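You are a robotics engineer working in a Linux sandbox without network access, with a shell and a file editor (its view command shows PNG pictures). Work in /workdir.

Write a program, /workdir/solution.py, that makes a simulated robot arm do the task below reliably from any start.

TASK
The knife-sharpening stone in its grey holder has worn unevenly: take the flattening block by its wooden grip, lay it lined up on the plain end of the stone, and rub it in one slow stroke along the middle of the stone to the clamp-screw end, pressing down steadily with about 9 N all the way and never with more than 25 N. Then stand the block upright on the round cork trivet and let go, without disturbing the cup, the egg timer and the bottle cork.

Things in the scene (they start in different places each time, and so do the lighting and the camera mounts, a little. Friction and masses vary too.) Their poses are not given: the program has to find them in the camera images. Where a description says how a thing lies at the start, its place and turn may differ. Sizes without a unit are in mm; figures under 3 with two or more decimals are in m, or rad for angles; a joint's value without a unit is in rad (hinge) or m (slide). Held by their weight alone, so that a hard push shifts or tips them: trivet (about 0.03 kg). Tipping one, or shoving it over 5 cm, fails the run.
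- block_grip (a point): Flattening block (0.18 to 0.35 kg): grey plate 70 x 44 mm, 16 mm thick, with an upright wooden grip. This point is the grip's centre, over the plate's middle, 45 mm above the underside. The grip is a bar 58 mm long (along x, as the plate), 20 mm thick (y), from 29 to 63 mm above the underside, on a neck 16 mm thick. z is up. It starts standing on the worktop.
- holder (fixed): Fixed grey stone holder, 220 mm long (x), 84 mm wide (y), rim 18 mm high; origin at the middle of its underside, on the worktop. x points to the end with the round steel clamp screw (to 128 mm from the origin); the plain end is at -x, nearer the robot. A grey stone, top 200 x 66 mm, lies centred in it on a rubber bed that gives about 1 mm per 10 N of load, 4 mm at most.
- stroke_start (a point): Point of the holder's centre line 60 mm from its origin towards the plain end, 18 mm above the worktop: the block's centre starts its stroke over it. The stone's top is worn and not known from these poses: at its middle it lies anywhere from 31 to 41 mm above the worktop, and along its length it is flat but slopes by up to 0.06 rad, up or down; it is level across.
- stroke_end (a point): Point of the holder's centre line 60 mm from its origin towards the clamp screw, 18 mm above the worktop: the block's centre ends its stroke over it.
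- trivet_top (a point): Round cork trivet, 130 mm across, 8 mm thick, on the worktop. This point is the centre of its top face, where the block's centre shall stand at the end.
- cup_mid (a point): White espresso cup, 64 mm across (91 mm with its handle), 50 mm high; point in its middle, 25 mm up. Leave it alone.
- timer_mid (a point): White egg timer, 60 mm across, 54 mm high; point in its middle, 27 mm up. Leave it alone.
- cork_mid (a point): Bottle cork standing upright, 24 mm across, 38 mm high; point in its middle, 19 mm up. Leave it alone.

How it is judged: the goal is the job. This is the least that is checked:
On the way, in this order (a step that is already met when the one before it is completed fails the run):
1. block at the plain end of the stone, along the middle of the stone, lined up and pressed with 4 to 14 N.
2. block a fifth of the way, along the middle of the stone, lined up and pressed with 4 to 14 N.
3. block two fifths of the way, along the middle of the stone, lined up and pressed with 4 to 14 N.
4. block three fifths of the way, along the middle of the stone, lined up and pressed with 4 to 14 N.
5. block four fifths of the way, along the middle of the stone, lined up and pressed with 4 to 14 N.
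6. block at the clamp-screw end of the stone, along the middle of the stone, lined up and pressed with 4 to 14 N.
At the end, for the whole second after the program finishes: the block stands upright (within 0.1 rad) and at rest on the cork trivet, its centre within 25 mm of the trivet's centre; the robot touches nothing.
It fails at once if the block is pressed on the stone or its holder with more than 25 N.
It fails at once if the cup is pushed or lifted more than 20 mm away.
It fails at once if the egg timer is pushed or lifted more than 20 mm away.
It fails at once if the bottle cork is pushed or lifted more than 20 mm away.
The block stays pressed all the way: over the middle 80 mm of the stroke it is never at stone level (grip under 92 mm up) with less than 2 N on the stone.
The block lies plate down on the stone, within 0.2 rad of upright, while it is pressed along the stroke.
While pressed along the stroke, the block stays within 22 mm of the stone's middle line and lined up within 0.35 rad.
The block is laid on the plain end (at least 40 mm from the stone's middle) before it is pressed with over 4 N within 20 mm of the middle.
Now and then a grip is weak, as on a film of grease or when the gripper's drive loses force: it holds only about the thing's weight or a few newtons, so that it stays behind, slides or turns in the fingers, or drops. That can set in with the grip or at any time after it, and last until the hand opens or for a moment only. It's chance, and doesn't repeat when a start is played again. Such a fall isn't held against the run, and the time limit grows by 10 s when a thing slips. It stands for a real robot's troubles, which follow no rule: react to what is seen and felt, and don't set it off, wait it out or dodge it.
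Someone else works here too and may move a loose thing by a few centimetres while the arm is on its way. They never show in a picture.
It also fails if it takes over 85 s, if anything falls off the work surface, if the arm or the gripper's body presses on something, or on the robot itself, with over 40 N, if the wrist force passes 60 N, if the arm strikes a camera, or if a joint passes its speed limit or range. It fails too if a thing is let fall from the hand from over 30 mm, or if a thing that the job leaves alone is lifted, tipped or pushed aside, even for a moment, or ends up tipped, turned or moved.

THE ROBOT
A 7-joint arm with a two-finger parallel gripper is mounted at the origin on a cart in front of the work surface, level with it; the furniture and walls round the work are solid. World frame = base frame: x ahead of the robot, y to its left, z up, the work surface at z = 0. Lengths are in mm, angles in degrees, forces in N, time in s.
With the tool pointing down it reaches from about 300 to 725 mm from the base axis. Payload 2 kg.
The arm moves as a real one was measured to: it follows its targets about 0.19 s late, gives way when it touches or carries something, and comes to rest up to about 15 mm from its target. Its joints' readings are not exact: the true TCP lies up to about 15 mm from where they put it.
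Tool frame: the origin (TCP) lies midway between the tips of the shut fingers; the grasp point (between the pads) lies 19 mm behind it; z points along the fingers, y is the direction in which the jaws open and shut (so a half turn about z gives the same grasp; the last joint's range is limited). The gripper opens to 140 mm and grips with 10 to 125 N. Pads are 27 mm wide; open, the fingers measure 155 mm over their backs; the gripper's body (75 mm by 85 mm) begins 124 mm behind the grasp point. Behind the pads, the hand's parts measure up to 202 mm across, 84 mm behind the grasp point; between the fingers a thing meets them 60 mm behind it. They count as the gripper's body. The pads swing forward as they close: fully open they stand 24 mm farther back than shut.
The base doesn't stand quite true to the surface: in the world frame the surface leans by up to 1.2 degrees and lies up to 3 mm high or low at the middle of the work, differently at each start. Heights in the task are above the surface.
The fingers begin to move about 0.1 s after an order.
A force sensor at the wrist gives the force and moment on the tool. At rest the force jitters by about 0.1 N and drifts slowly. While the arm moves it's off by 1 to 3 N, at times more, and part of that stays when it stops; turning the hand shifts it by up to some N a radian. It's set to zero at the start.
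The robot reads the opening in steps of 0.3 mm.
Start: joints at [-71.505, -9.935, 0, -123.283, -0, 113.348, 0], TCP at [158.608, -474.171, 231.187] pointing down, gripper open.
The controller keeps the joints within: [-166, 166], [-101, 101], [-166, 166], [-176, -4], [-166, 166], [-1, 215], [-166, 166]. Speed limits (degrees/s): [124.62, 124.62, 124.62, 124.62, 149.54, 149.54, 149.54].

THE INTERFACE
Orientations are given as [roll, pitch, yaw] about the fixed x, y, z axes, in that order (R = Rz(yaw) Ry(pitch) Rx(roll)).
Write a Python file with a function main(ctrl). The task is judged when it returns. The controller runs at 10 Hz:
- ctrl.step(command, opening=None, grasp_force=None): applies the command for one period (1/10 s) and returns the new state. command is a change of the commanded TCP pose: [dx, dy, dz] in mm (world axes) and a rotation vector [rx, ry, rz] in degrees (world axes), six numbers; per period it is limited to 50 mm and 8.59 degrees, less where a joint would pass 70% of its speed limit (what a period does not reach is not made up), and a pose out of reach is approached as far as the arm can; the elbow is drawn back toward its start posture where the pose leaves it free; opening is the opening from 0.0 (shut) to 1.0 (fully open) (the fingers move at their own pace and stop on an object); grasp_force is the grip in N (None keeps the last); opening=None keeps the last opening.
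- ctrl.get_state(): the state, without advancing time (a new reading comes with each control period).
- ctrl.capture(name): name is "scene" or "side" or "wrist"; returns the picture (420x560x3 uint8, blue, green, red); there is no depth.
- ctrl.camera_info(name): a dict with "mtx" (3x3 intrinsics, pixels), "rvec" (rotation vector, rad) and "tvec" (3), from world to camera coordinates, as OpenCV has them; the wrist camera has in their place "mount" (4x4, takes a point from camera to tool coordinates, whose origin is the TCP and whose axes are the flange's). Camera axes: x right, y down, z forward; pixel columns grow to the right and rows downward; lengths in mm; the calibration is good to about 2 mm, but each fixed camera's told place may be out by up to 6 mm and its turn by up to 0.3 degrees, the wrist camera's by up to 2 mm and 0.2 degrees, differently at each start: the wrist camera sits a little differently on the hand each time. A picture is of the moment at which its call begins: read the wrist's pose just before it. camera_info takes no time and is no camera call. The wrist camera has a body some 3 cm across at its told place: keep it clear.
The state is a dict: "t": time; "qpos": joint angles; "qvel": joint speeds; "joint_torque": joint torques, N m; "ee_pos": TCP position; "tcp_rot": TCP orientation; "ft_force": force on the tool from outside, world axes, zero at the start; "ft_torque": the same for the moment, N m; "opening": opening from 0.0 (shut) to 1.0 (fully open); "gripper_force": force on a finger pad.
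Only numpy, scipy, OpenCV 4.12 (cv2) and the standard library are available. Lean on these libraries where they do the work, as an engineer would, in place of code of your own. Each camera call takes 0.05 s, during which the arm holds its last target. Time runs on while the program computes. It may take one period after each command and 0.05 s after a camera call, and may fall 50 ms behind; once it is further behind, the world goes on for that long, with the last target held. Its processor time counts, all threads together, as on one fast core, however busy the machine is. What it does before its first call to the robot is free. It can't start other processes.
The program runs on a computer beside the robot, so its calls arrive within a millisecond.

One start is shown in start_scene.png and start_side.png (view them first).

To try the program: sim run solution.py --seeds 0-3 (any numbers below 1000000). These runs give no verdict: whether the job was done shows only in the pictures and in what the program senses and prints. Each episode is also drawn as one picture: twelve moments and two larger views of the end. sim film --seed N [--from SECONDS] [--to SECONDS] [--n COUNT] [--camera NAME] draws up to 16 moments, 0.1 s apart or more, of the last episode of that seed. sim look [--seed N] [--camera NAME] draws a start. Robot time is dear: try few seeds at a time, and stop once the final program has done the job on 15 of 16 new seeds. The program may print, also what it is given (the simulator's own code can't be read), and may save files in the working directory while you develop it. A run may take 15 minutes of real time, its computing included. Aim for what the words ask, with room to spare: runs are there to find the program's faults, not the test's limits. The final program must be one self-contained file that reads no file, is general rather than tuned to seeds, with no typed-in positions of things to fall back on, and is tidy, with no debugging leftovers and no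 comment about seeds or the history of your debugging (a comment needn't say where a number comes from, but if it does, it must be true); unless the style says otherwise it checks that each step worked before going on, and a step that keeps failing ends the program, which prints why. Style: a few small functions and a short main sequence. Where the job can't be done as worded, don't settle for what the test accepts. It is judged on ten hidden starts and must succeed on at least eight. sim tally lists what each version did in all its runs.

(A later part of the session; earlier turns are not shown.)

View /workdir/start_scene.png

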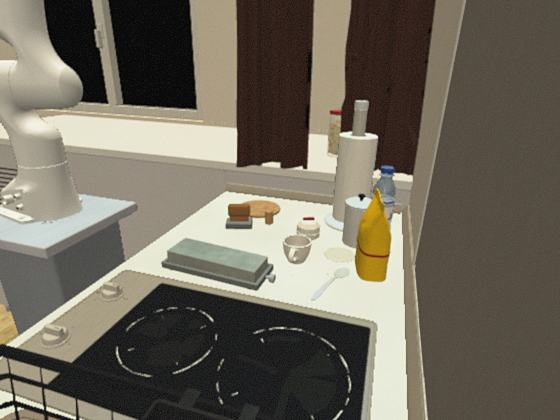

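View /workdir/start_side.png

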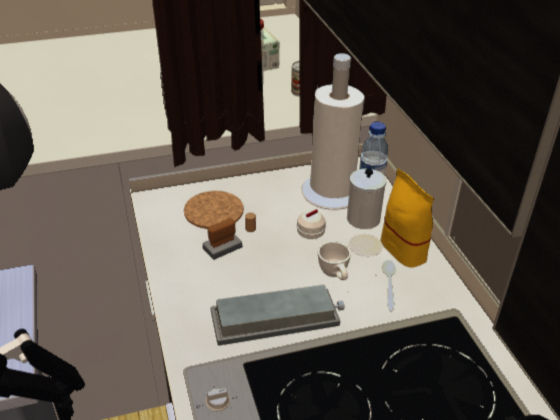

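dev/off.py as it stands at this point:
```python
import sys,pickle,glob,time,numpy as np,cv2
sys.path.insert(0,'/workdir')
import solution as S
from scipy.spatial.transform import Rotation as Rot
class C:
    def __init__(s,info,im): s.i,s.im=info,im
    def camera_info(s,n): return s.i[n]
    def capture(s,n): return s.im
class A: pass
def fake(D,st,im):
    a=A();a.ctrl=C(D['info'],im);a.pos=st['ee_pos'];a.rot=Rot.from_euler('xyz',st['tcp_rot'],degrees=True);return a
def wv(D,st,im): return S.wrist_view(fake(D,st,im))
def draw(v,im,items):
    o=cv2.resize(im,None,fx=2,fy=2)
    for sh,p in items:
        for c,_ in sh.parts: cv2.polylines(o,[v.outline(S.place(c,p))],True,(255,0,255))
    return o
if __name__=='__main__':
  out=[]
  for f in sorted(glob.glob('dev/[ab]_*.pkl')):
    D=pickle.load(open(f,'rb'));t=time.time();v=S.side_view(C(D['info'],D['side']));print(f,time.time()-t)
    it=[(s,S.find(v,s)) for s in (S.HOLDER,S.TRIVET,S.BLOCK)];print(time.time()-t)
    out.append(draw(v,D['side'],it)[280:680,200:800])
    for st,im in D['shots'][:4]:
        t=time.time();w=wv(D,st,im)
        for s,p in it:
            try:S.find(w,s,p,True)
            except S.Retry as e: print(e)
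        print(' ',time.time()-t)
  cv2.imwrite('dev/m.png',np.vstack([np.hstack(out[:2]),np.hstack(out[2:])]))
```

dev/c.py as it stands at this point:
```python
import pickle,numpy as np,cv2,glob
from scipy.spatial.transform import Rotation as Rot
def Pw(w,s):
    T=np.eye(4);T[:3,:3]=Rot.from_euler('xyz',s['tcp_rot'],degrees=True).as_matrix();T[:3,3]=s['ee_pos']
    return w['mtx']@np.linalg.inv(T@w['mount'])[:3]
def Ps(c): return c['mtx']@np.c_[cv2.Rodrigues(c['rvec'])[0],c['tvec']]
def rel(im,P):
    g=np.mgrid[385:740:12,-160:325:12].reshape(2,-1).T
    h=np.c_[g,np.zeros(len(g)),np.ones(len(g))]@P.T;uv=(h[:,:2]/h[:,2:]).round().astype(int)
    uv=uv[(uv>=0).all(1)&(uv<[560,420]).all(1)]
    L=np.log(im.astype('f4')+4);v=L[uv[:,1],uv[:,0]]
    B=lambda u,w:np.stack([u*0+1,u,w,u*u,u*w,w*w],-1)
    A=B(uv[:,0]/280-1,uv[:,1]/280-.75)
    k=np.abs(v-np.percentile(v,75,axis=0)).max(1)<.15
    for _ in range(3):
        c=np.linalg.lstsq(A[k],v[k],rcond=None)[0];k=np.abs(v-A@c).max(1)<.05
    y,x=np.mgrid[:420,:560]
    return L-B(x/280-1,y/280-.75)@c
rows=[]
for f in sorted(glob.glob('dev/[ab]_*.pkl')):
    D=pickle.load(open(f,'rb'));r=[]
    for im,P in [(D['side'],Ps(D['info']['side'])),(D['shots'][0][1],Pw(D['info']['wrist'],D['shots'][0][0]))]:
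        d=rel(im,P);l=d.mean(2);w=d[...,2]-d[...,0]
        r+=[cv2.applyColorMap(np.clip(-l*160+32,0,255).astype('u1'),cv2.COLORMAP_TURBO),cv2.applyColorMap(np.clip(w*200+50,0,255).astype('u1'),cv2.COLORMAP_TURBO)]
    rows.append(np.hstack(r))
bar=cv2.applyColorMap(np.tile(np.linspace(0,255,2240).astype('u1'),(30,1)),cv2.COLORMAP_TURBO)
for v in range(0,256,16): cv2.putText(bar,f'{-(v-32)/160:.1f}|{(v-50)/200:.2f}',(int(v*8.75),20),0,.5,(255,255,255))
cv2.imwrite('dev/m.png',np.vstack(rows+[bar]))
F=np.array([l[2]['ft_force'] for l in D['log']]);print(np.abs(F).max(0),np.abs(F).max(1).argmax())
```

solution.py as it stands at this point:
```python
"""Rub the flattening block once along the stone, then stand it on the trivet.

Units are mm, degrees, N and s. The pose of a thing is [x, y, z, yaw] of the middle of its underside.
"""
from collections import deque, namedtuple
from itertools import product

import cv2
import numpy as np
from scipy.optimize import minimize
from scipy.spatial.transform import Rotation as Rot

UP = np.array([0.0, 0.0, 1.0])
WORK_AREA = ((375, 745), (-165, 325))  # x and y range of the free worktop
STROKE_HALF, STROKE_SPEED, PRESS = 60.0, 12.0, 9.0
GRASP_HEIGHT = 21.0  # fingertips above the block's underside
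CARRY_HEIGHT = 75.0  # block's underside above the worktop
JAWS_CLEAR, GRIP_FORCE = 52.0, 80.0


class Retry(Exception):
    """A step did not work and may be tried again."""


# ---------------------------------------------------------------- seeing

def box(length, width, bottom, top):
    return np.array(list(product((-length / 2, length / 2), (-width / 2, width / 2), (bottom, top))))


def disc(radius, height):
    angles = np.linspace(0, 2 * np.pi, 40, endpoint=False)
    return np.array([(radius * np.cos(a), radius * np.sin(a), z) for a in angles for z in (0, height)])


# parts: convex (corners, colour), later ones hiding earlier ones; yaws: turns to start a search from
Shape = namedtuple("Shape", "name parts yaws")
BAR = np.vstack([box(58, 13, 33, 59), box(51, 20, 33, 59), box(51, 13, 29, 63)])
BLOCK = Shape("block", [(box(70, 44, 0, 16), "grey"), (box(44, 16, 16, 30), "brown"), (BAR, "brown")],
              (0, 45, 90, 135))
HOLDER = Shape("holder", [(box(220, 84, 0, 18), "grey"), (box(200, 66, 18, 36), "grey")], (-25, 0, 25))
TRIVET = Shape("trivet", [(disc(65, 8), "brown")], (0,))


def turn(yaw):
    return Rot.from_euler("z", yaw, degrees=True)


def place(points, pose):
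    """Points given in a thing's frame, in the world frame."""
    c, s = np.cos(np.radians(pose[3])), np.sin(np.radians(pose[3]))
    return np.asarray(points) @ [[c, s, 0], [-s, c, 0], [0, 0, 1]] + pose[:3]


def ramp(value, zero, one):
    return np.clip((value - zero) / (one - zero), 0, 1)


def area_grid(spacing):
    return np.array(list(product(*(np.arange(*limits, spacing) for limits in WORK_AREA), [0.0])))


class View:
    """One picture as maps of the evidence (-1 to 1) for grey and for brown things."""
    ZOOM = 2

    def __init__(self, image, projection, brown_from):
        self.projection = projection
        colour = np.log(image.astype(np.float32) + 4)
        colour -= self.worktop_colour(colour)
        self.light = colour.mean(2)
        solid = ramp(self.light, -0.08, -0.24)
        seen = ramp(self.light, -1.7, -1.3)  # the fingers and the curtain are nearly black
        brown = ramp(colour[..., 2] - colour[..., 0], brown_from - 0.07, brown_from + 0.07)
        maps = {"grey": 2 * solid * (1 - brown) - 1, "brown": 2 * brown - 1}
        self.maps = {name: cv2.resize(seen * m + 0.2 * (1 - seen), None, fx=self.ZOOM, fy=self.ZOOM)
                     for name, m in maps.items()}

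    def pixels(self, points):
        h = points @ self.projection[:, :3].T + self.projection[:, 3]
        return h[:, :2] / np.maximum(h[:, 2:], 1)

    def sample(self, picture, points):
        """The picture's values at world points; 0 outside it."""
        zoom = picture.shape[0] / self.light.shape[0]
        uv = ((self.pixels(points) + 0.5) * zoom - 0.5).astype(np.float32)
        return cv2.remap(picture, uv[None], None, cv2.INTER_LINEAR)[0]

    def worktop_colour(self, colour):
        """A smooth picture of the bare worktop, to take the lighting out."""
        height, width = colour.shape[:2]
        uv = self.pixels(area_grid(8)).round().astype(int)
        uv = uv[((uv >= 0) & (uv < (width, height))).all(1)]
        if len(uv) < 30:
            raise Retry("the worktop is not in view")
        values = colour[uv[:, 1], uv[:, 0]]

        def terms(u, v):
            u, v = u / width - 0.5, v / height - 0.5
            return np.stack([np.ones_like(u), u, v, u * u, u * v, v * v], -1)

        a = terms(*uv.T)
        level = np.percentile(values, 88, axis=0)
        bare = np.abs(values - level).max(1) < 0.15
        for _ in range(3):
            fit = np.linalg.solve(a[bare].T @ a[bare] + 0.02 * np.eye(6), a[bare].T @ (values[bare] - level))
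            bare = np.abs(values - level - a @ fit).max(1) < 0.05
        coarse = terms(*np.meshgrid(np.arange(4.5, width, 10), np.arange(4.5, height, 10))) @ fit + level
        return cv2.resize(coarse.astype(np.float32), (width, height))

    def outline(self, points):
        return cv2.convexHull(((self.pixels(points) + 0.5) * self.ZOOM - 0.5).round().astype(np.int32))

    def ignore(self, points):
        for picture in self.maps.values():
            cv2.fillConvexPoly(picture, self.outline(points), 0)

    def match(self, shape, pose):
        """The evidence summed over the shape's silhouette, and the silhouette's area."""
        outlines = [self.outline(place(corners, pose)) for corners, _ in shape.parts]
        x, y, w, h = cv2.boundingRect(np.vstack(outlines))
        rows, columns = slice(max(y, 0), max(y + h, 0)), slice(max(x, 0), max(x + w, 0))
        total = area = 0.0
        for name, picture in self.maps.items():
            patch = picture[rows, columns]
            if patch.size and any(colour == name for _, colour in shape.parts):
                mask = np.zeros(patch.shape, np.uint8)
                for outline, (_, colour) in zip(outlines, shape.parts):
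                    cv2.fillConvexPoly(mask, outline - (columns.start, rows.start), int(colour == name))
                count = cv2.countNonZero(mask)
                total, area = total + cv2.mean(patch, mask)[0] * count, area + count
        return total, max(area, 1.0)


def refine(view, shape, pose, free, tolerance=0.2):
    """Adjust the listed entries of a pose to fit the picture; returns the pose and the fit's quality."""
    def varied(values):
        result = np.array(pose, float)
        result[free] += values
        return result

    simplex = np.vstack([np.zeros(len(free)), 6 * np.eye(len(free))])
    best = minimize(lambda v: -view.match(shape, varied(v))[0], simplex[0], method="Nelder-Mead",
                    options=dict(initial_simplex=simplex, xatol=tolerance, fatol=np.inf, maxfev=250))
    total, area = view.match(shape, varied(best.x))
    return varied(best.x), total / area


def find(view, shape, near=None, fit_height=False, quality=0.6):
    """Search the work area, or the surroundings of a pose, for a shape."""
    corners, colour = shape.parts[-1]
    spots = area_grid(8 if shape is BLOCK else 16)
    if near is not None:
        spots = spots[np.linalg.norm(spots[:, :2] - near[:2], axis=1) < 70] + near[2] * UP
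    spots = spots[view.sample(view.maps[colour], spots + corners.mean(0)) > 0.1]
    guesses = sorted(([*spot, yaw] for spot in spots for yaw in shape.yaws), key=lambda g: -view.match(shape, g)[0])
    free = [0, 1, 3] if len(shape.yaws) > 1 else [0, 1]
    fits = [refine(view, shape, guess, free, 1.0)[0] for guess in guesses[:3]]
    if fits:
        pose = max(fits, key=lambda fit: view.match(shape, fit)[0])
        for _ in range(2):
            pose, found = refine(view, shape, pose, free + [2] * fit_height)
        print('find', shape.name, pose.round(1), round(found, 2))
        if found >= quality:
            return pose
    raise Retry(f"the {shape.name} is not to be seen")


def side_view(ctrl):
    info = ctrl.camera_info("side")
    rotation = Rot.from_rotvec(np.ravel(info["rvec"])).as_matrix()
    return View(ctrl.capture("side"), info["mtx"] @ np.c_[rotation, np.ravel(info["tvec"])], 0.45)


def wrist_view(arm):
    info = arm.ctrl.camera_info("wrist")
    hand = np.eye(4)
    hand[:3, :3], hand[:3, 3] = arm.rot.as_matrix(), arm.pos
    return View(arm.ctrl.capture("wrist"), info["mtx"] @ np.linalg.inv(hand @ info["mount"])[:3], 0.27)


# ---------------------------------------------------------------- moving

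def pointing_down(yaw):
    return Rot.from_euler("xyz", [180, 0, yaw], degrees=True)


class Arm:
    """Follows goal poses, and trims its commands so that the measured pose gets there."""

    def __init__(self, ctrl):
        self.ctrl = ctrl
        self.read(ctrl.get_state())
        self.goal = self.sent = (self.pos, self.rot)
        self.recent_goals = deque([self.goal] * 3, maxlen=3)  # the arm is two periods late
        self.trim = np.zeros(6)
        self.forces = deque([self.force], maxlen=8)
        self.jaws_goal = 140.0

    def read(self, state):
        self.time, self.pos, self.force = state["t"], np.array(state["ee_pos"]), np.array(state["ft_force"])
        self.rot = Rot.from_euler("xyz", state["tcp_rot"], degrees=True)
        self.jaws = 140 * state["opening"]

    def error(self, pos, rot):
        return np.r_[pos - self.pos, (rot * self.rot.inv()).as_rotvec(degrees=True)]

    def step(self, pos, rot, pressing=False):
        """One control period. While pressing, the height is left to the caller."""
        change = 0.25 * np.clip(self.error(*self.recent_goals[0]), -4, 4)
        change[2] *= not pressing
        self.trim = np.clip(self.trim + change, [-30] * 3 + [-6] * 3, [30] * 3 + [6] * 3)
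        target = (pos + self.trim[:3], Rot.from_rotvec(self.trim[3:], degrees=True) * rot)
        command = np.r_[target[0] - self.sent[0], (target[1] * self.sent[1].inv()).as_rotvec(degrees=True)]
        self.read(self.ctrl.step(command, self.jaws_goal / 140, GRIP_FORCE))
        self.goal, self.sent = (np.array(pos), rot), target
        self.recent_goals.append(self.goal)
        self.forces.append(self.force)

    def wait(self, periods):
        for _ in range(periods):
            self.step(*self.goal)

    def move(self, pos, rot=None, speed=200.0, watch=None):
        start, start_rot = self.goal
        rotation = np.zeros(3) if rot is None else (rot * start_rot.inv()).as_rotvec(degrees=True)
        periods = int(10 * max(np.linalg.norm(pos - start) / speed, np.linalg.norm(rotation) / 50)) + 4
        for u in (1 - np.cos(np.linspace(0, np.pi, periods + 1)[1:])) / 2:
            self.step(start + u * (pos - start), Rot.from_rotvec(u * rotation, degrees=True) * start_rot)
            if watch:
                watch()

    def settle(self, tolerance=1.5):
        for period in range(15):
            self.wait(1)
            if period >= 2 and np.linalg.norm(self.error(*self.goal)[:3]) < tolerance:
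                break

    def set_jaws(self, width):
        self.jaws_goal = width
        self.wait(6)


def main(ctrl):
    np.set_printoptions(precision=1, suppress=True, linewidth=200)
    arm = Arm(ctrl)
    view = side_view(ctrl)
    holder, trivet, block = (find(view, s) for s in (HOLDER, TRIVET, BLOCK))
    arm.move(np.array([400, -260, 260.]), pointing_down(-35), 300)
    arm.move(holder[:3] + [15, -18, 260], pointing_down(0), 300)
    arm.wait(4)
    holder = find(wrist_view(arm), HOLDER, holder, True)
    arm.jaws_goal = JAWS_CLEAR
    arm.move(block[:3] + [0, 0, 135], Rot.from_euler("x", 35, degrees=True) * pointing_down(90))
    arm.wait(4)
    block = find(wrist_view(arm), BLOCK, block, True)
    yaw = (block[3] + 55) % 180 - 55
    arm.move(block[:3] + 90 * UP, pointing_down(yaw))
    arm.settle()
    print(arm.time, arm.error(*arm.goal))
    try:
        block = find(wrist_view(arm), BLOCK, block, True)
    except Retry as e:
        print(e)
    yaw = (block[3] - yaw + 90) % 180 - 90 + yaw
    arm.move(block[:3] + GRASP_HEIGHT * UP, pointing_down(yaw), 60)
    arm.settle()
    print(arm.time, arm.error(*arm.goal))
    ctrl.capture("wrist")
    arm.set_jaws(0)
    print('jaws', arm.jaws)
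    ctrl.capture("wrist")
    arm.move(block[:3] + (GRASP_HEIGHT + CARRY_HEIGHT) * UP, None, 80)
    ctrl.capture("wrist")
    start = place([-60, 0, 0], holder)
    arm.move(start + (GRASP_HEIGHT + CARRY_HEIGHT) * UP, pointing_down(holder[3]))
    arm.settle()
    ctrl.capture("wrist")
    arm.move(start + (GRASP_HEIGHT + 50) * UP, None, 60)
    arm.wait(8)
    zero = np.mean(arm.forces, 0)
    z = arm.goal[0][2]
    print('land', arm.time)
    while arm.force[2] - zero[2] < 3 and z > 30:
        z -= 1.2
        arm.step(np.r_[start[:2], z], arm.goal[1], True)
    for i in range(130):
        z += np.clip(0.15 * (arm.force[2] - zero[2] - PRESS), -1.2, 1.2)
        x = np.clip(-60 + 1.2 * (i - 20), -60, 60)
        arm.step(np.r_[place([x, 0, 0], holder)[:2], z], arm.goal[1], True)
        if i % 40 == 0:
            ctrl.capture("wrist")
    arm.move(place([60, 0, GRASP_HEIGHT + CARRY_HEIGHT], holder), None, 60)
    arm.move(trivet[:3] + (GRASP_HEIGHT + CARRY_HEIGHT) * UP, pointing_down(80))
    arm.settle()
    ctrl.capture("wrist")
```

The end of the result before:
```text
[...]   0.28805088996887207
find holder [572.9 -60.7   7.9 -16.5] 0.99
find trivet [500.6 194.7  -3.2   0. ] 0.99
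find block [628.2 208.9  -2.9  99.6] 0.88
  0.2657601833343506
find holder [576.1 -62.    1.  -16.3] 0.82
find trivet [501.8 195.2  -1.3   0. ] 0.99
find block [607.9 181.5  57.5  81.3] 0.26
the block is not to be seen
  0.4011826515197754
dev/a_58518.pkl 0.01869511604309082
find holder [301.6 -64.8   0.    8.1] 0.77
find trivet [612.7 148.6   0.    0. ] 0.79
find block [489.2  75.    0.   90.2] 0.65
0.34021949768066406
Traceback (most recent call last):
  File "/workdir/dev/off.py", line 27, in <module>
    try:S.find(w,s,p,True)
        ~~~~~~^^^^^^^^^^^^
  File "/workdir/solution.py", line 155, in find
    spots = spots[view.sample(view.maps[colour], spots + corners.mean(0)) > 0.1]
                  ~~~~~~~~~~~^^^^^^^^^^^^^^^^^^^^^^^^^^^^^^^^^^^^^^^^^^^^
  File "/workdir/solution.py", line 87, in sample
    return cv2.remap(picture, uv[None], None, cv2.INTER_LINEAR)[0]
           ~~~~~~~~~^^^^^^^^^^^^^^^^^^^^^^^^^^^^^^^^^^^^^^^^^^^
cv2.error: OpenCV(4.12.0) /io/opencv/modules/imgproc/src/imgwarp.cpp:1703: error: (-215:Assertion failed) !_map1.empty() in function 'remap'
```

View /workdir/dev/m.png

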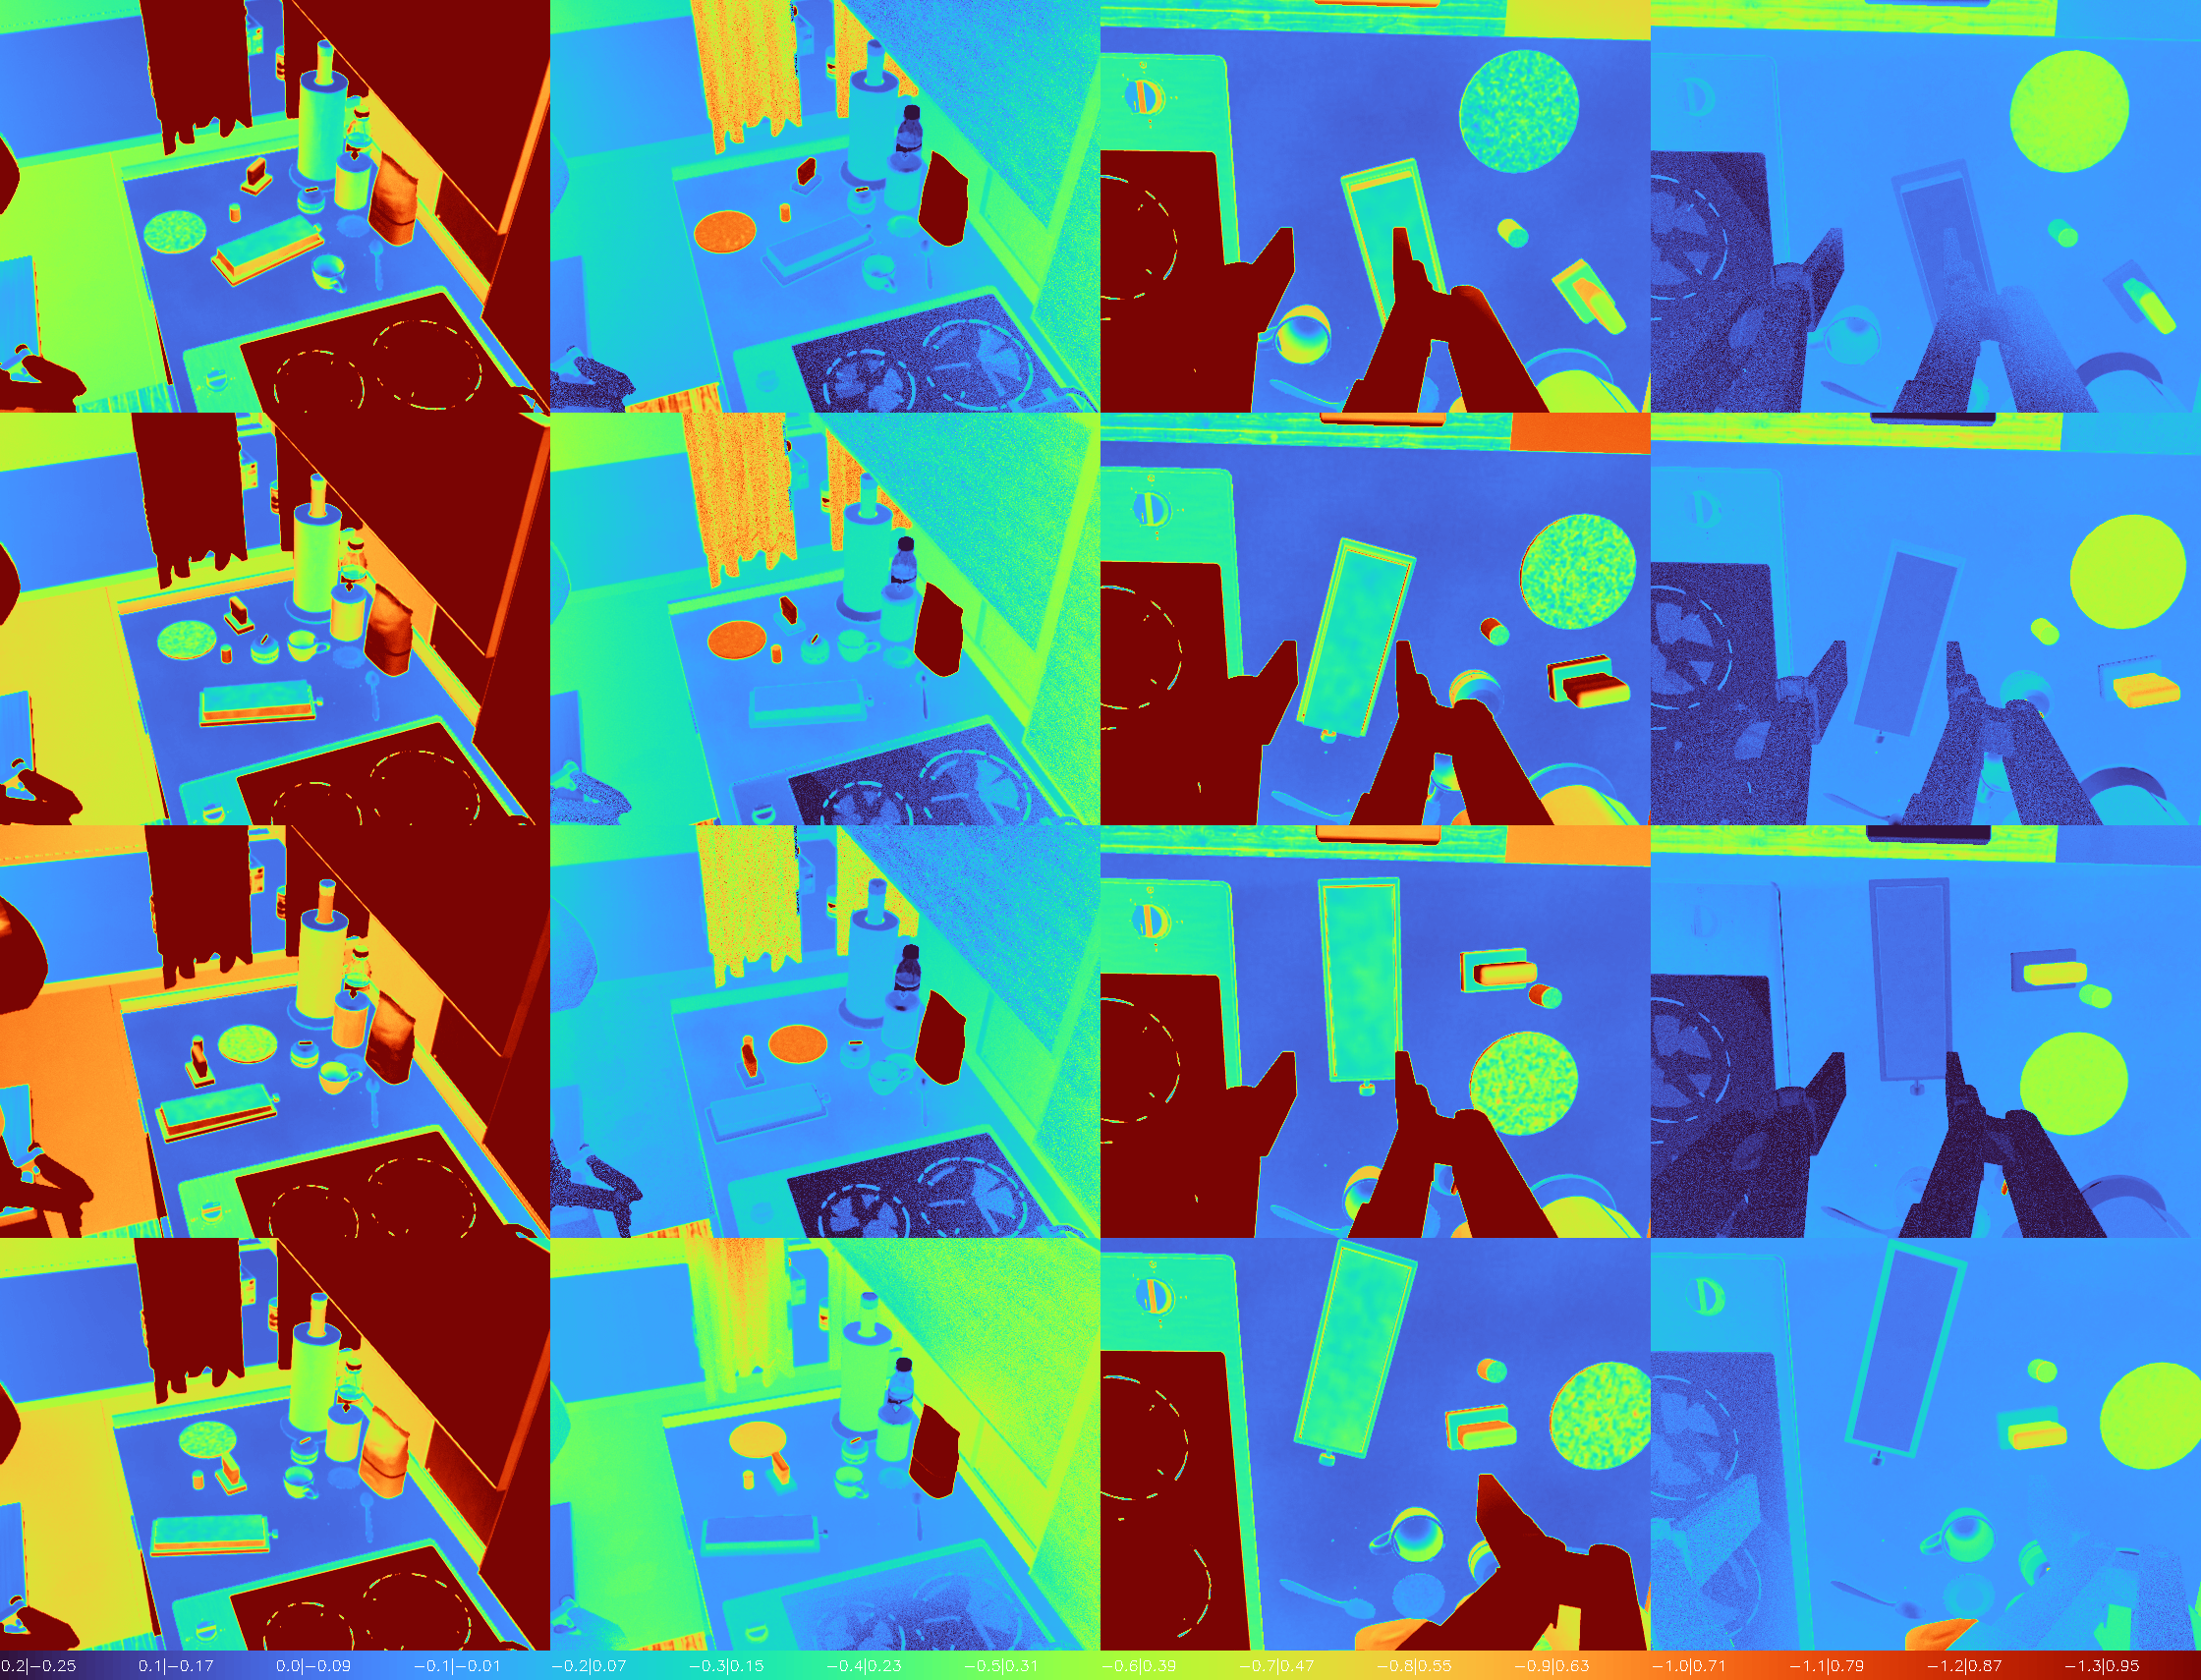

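```bash
cd /workdir; python3 - <<'E'
s=open('solution.py').read()
s=s.replace("""                     for name, m in maps.items()}
""","""                     for name, m in maps.items()}
        inside = np.zeros(self.maps["grey"].shape, np.uint8)
        cv2.fillConvexPoly(inside, self.outline(np.array(list(product(*WORK_AREA, (0, 65))))), 1)
        for picture in self.maps.values():
            picture *= inside
        self.colour = colour
""").replace("((375, 745), (-165, 325))","((365, 760), (-175, 335))")
open('solution.py','w').write(s)
E
cat > dev/c2.py <<'E'
from off import *
out=[]
for f in sorted(glob.glob('dev/[ab]_*.pkl')):
    D=pickle.load(open(f,'rb'));r=[]
    for v in [S.side_view(C(D['info'],D['side']))]+[wv(D,*x) for x in D['shots'][:3]]:
        m=(v.maps['grey'][::2,::2]!=0)&(v.light<-.2)&(v.light>-1.4);c=v.colour[m]
        h=np.histogram2d(c[:,1]-c[:,0],c[:,2]-c[:,1],bins=140,range=[[-.4,1],[-.4,1]])[0]
        h=cv2.resize(cv2.applyColorMap(np.clip(np.log1p(h)*50,0,255).astype('u1'),cv2.COLORMAP_TURBO),None,fx=2.5,fy=2.5,interpolation=0)
        for k in range(0,350,50): h[k,::3]=h[::3,k]=255
        h[100]=h[:,100]=255
        r.append(h)
    out.append(np.hstack(r))
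cv2.imwrite('dev/m.png',np.vstack(out))
E
PYTHONPATH=dev python3 dev/c2.py
```

View /workdir/dev/m.png

```text
Traceback (most recent call last):
  File "/workdir/dev/c2.py", line 1, in <module>
    from off import *
  File "/workdir/dev/off.py", line 1, in <module>
    import sys,pickle,glob,time,numpy as np,cv2
ModuleNotFoundError: No module named 'cv2'
```

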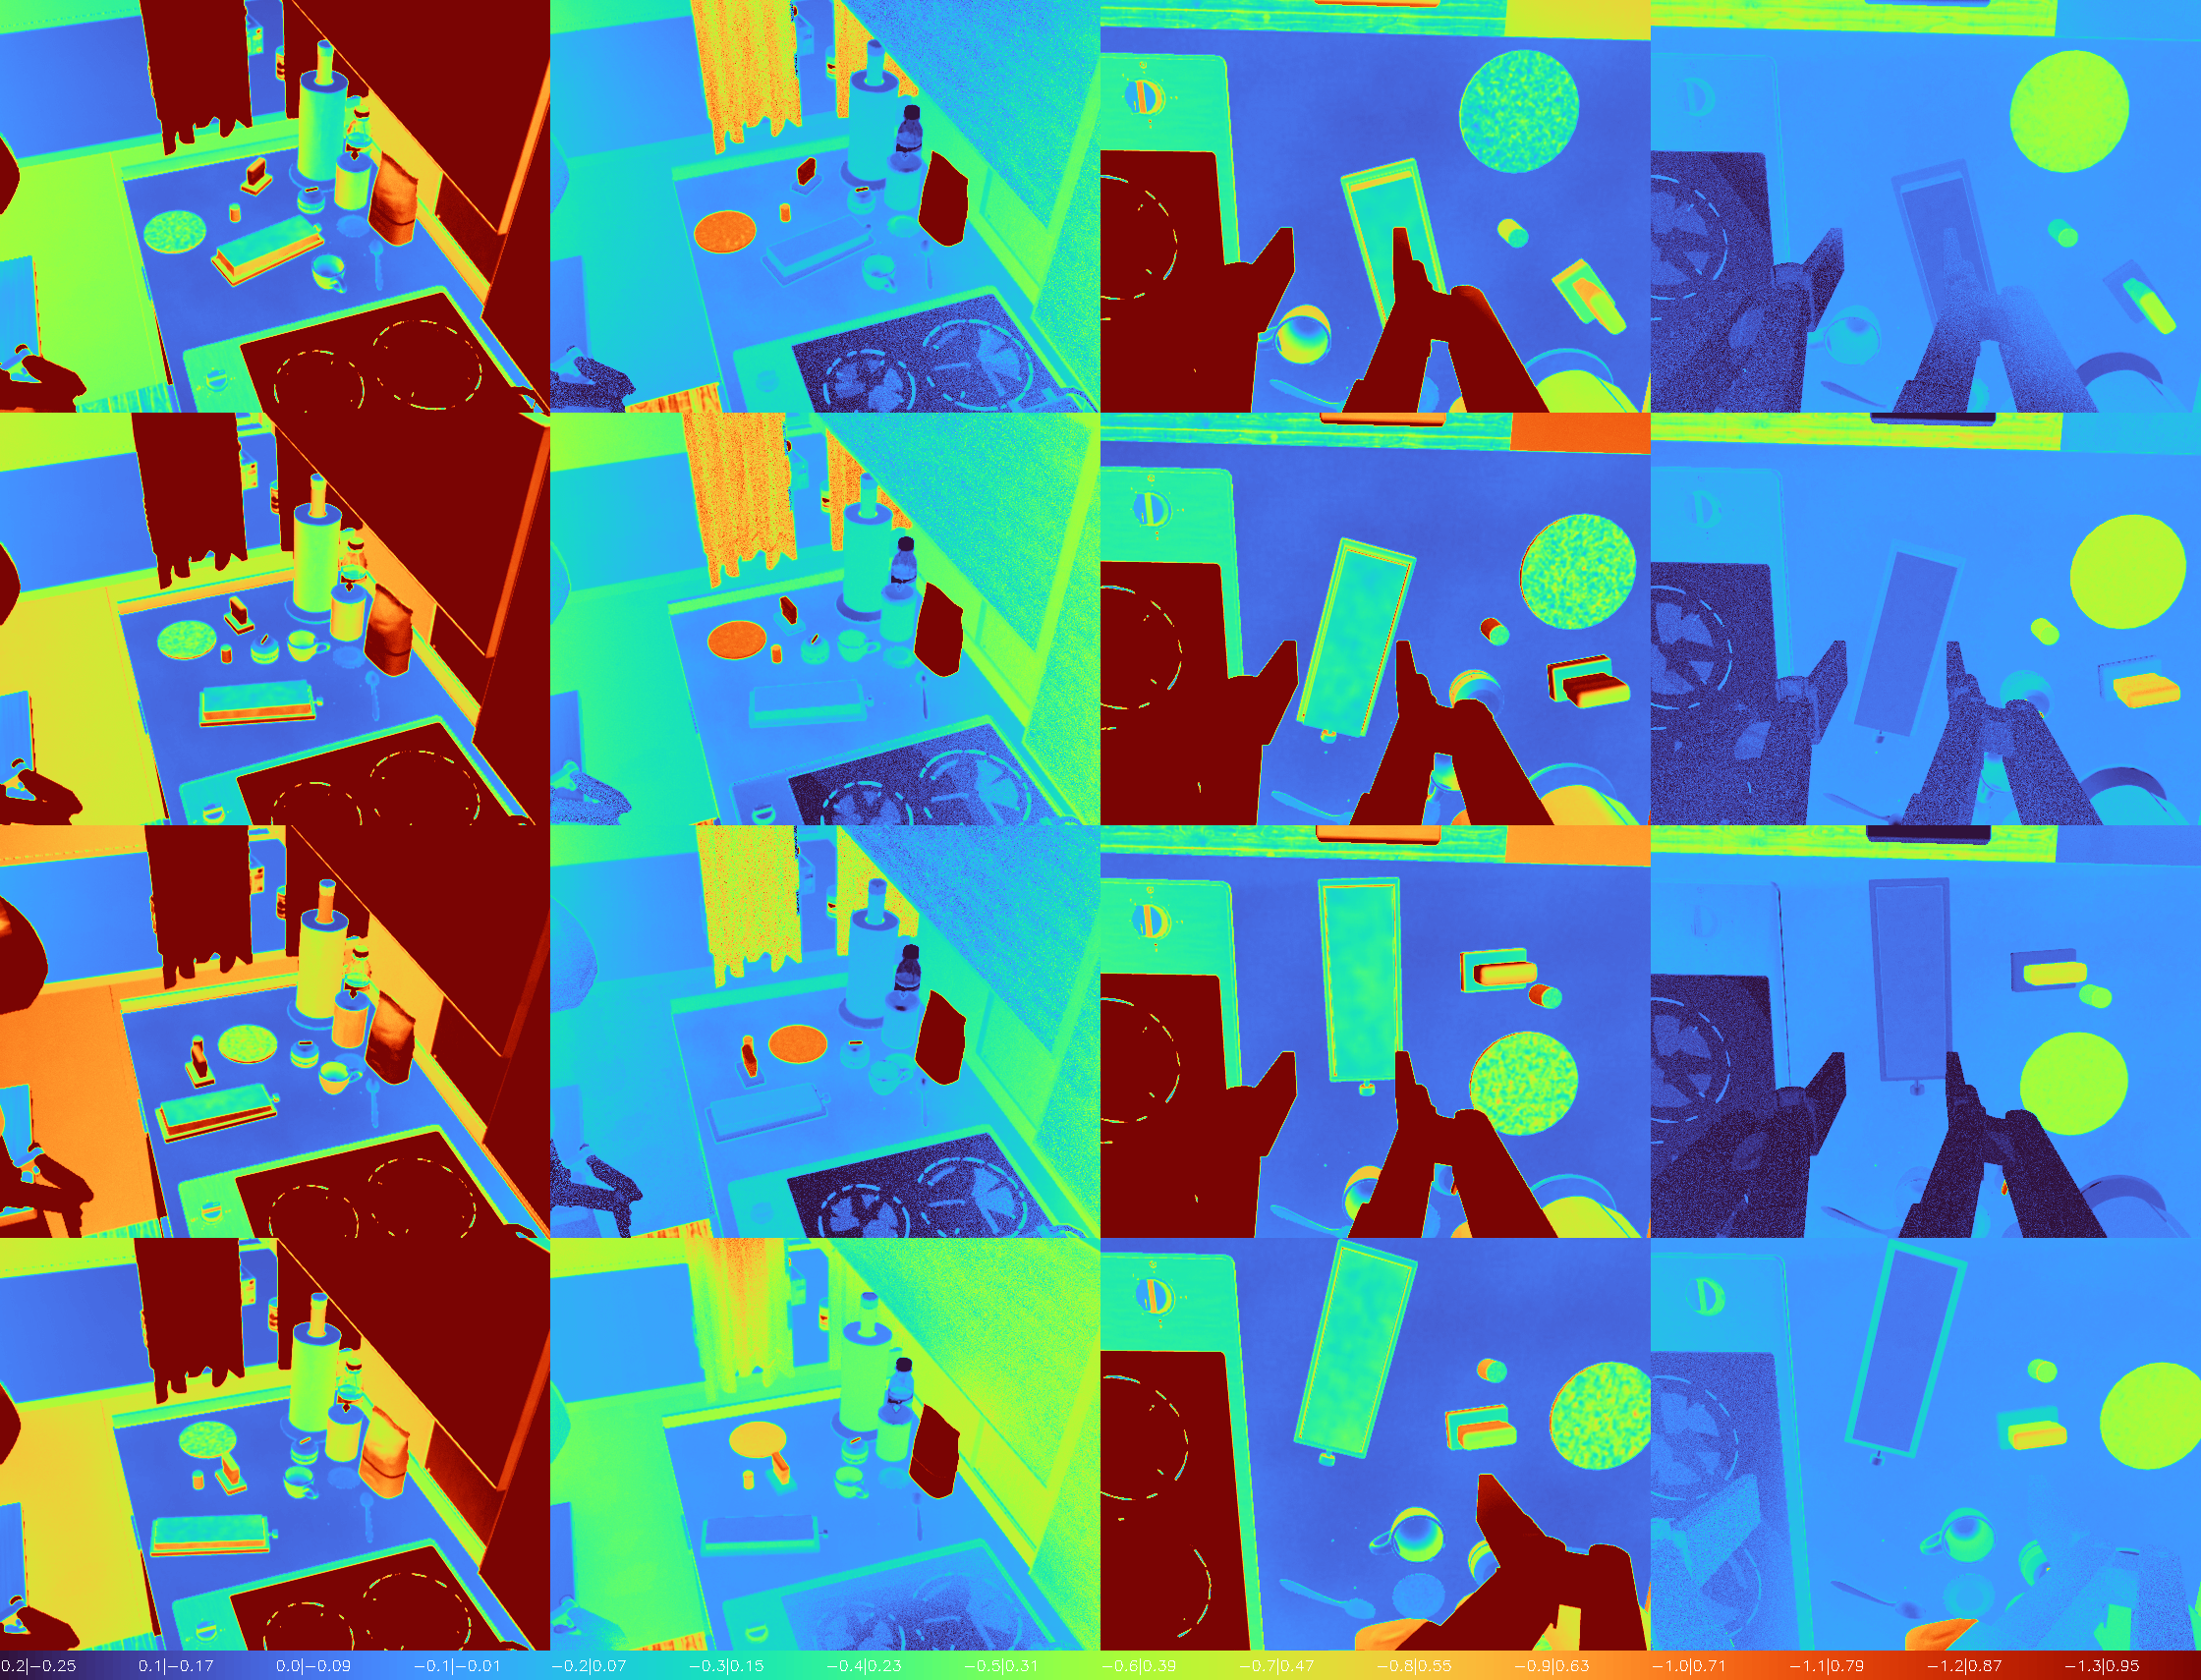

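```bash
cd /workdir; rm dev/m.png; python3 dev/c2.py
```

View /workdir/dev/m.png

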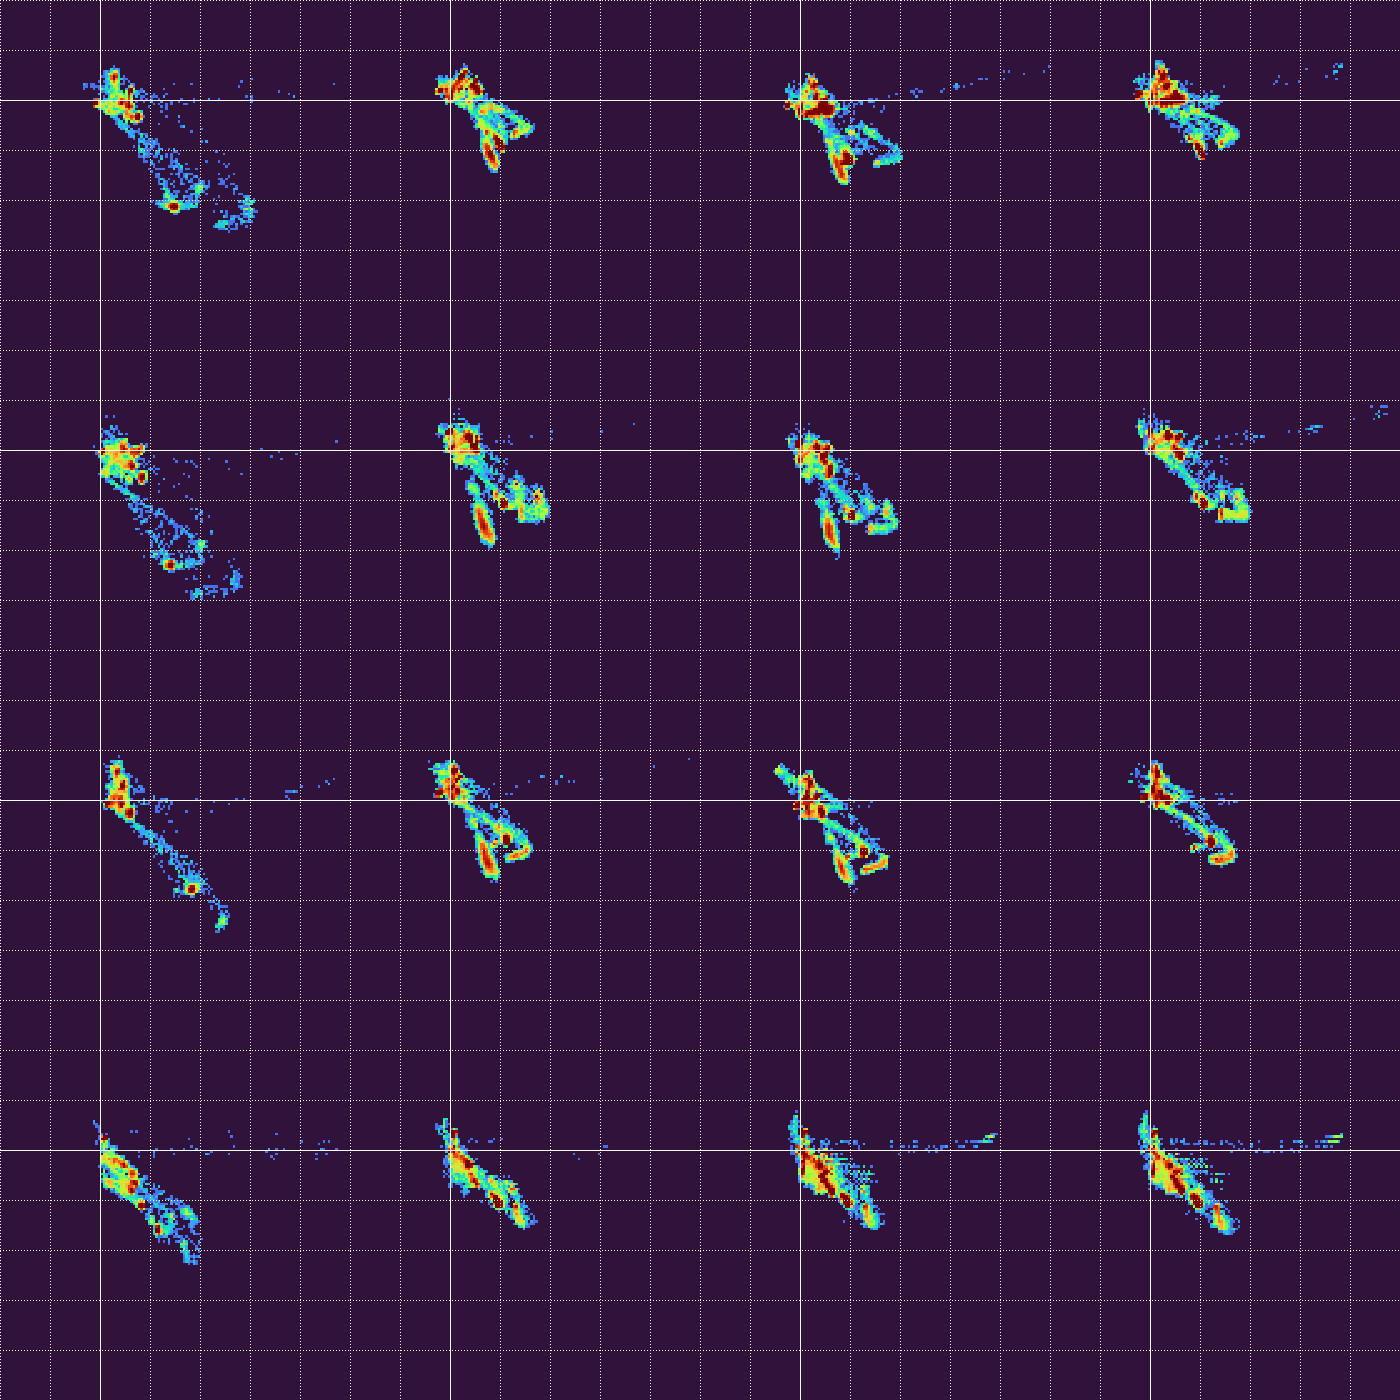

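```bash
cd /workdir; python3 - <<'E'
s=open('solution.py').read()
s=s.replace("ramp(colour[..., 2] - colour[..., 0], brown_from - 0.07, brown_from + 0.07)","ramp(colour @ np.float32([-0.4, -0.6, 1.0]), brown_from - 0.05, brown_from + 0.05)")
s=s.replace(", 0.45)",", 0.29)").replace(", 0.27)",", 0.19)")
open('solution.py','w').write(s)
E
OMP_NUM_THREADS=1 python3 dev/off.py | grep -v "^ "; cat solution.py dev/harness.txt > dev/run.py; sim run dev/run.py --seeds 7-8
```

View /workdir/dev/m.png

```text
dev/a_57763.pkl 0.03637218475341797
find holder [608.3   7.2   0.   13.6] 0.93
find trivet [442.5 131.    0.    0. ] 0.84
find block [651.  225.2   0.   40.9] 0.77
0.5177462100982666
find holder [613.5 -11.    5.   13.6] 0.75
find trivet [450.2 121.3  -8.7   0. ] 0.98
find block [663.6 211.1  -1.5  38. ] 0.69
find holder [610.7  -7.   17.1  14.3] 0.78
find trivet [448.4 119.9   1.5   0. ] 0.99
find block [662.5 216.1   3.6  38.1] 0.56
the block is not to be seen
find holder [610.8  -7.7   9.3  14.2] 0.96
find trivet [446.9 122.8   1.6   0. ] 0.99
find block [6.630e+02 2.177e+02 1.000e-01 3.610e+01] 0.59
the block is not to be seen
find holder [611.1  -4.9  14.   14. ] 0.65
find trivet [448.4 123.3   1.8   0. ] 0.99
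find block [605.7 199.6  86.3  29.9] 0.35
the block is not to be seen
dev/a_58248.pkl 0.026148319244384766
find holder [574.6 -40.8   0.  -13.2] 0.93
find trivet [492.7 213.6   0.    0. ] 0.86
find block [617.6 230.9   0.   97.8] 0.72
0.43798828125
find holder [576.3 -65.3   3.8 -16.2] 0.98
find trivet [504.8 193.7 -11.9   0. ] 0.98
find block [633.  207.5 -10.1  98.5] 0.86
find holder [574.9 -65.6   2.5 -16.9] 0.98
find trivet [501.9 191.8  -2.    0. ] 0.99
find block [6.293e+02 2.058e+02 3.000e-01 9.870e+01] 0.66
find holder [572.9 -59.8   9.7 -16.5] 0.99
find trivet [500.7 194.8  -3.2   0. ] 0.99
find block [627.4 209.   -1.2  99.5] 0.88
find holder [576.  -61.9   1.4 -16.4] 0.82
find trivet [501.8 195.2  -1.1   0. ] 0.99
find block [602.9 180.6  65.8  75.8] 0.25
the block is not to be seen
dev/a_58518.pkl 0.02544403076171875
find holder [494.4 -46.5   0.    3.4] 0.82
find trivet [611.7 148.9   0.    0. ] 0.82
find block [489.1  75.5   0.   90.6] 0.68
0.2730696201324463
find holder [ 4.963e+02 -5.270e+01 -1.000e-01  8.000e-01] 0.97
find trivet [625.6 139.8 -12.1   0. ] 0.98
find block [483.4  92.8  -4.8  90.8] 0.8
find holder [494.8 -51.6   1.    0.8] 0.95
find trivet [6.216e+02 1.384e+02 4.000e-01 0.000e+00] 0.92
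find block [482.3  93.6  -9.7  92.8] 0.79
find holder [ 4.95e+02 -5.04e+01  0.00e+00 -1.00e-01] 0.99
find trivet [620.  141.5  -0.8   0. ] 0.99
find block [480.6  98.2  -1.8  92.9] 0.8
find holder [496.2 -46.8   1.3   1.9] 0.94
find trivet [621.4 143.4   1.2   0. ] 0.66
find block [482.8  98.2  -9.6  93.5] 0.86
dev/b_59215.pkl 0.018505573272705078
find holder [488.2 -52.2   0.  -14.9] 0.83
find trivet [556.9 238.6   0.    0. ] 0.77
find block [567.2  88.3   0.   94.5] 0.81
0.2486591339111328
find holder [492.2 -69.4   6.9 -16.5] 0.98
find trivet [575.  233.5 -15.9   0. ] 0.98
find block [579.6  74.2  -2.4  96.3] 0.9
find holder [492.9 -71.4   1.7 -16.4] 0.98
find trivet [572.5 230.2  -9.7   0. ] 0.98
find block [578.2  75.    0.6  96.1] 0.91
find holder [491.3 -68.6   0.7 -16.6] 0.98
find trivet [570.5 233.2  -9.    0. ] 0.99
find block [576.8  78.2   2.1  95.8] 0.91
find holder [490.1 -67.6   6.5 -16.3] 0.86
find trivet [569.6 234.5  -2.4   0. ] 0.93
find block [576.8  80.2   4.9  96.8] 0.72
seed 7: ran (39.05 s, 0.3 s of it while the program computed)
  peaks (forces smoothed over 0.04 s; joint_speed as a share of its limit): {'wrist_N': 9.79, 'joint_speed': 0.53}
  printed:
    key 57762
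    find holder [497.7 -60.2   0.   -8.6] 0.74
    find trivet [643.  128.1   0.    0. ] 0.81
    find block [474.3 116.1   0.  121.6] 0.66
    find holder [505.7 -79.9   1.5 -11.5] 0.98
    find block [477.3 105.8  -1.7 122.9] 0.91
    7.65 [-0.1  0.9 -0.5 -0.1 -0.2  0.4]
    find block [482.9 107.9  -1.5 122.7] 0.94
    9.5 [-0.1 -0.1  0.7  0.  -0.   0. ]
    jaws 18.291999999999998
    land 16.8
seed 8: ran (40.64 s, 0.69 s of it while the program computed)
  peaks (forces smoothed over 0.04 s; joint_speed as a share of its limit): {'wrist_N': 7.89, 'joint_speed': 0.7}; upsets: ['block was moved 16 mm at 5.1 s']
  printed:
    key 59258
    find holder [ 505.  -100.8    0.    10.8] 0.86
    find trivet [635.7  88.7   0.    0. ] 0.64
    find block [527.4 270.1   0.   18.9] 0.81
    find holder [ 506.1 -114.6    3.7    7.8] 0.98
    find block [537.2 281.8   1.   13.8] 0.92
    9.6167 [-3.8 -1.2  0.2  0.3 -0.1  0.5]
    find block [ 485.4  277.5  247.7 -105.7] 0.16
    the block is not to be seen
    12.0917 [ 0.4  1.1  0.8  0.1  0.1 -0.2]
    jaws 18.291999999999998
    land 19.0917
seed 7 drawn, picture: /workdir/pics/film_7_7.png
seed 8 drawn, picture: /workdir/pics/film_7_8.png
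2 run
```

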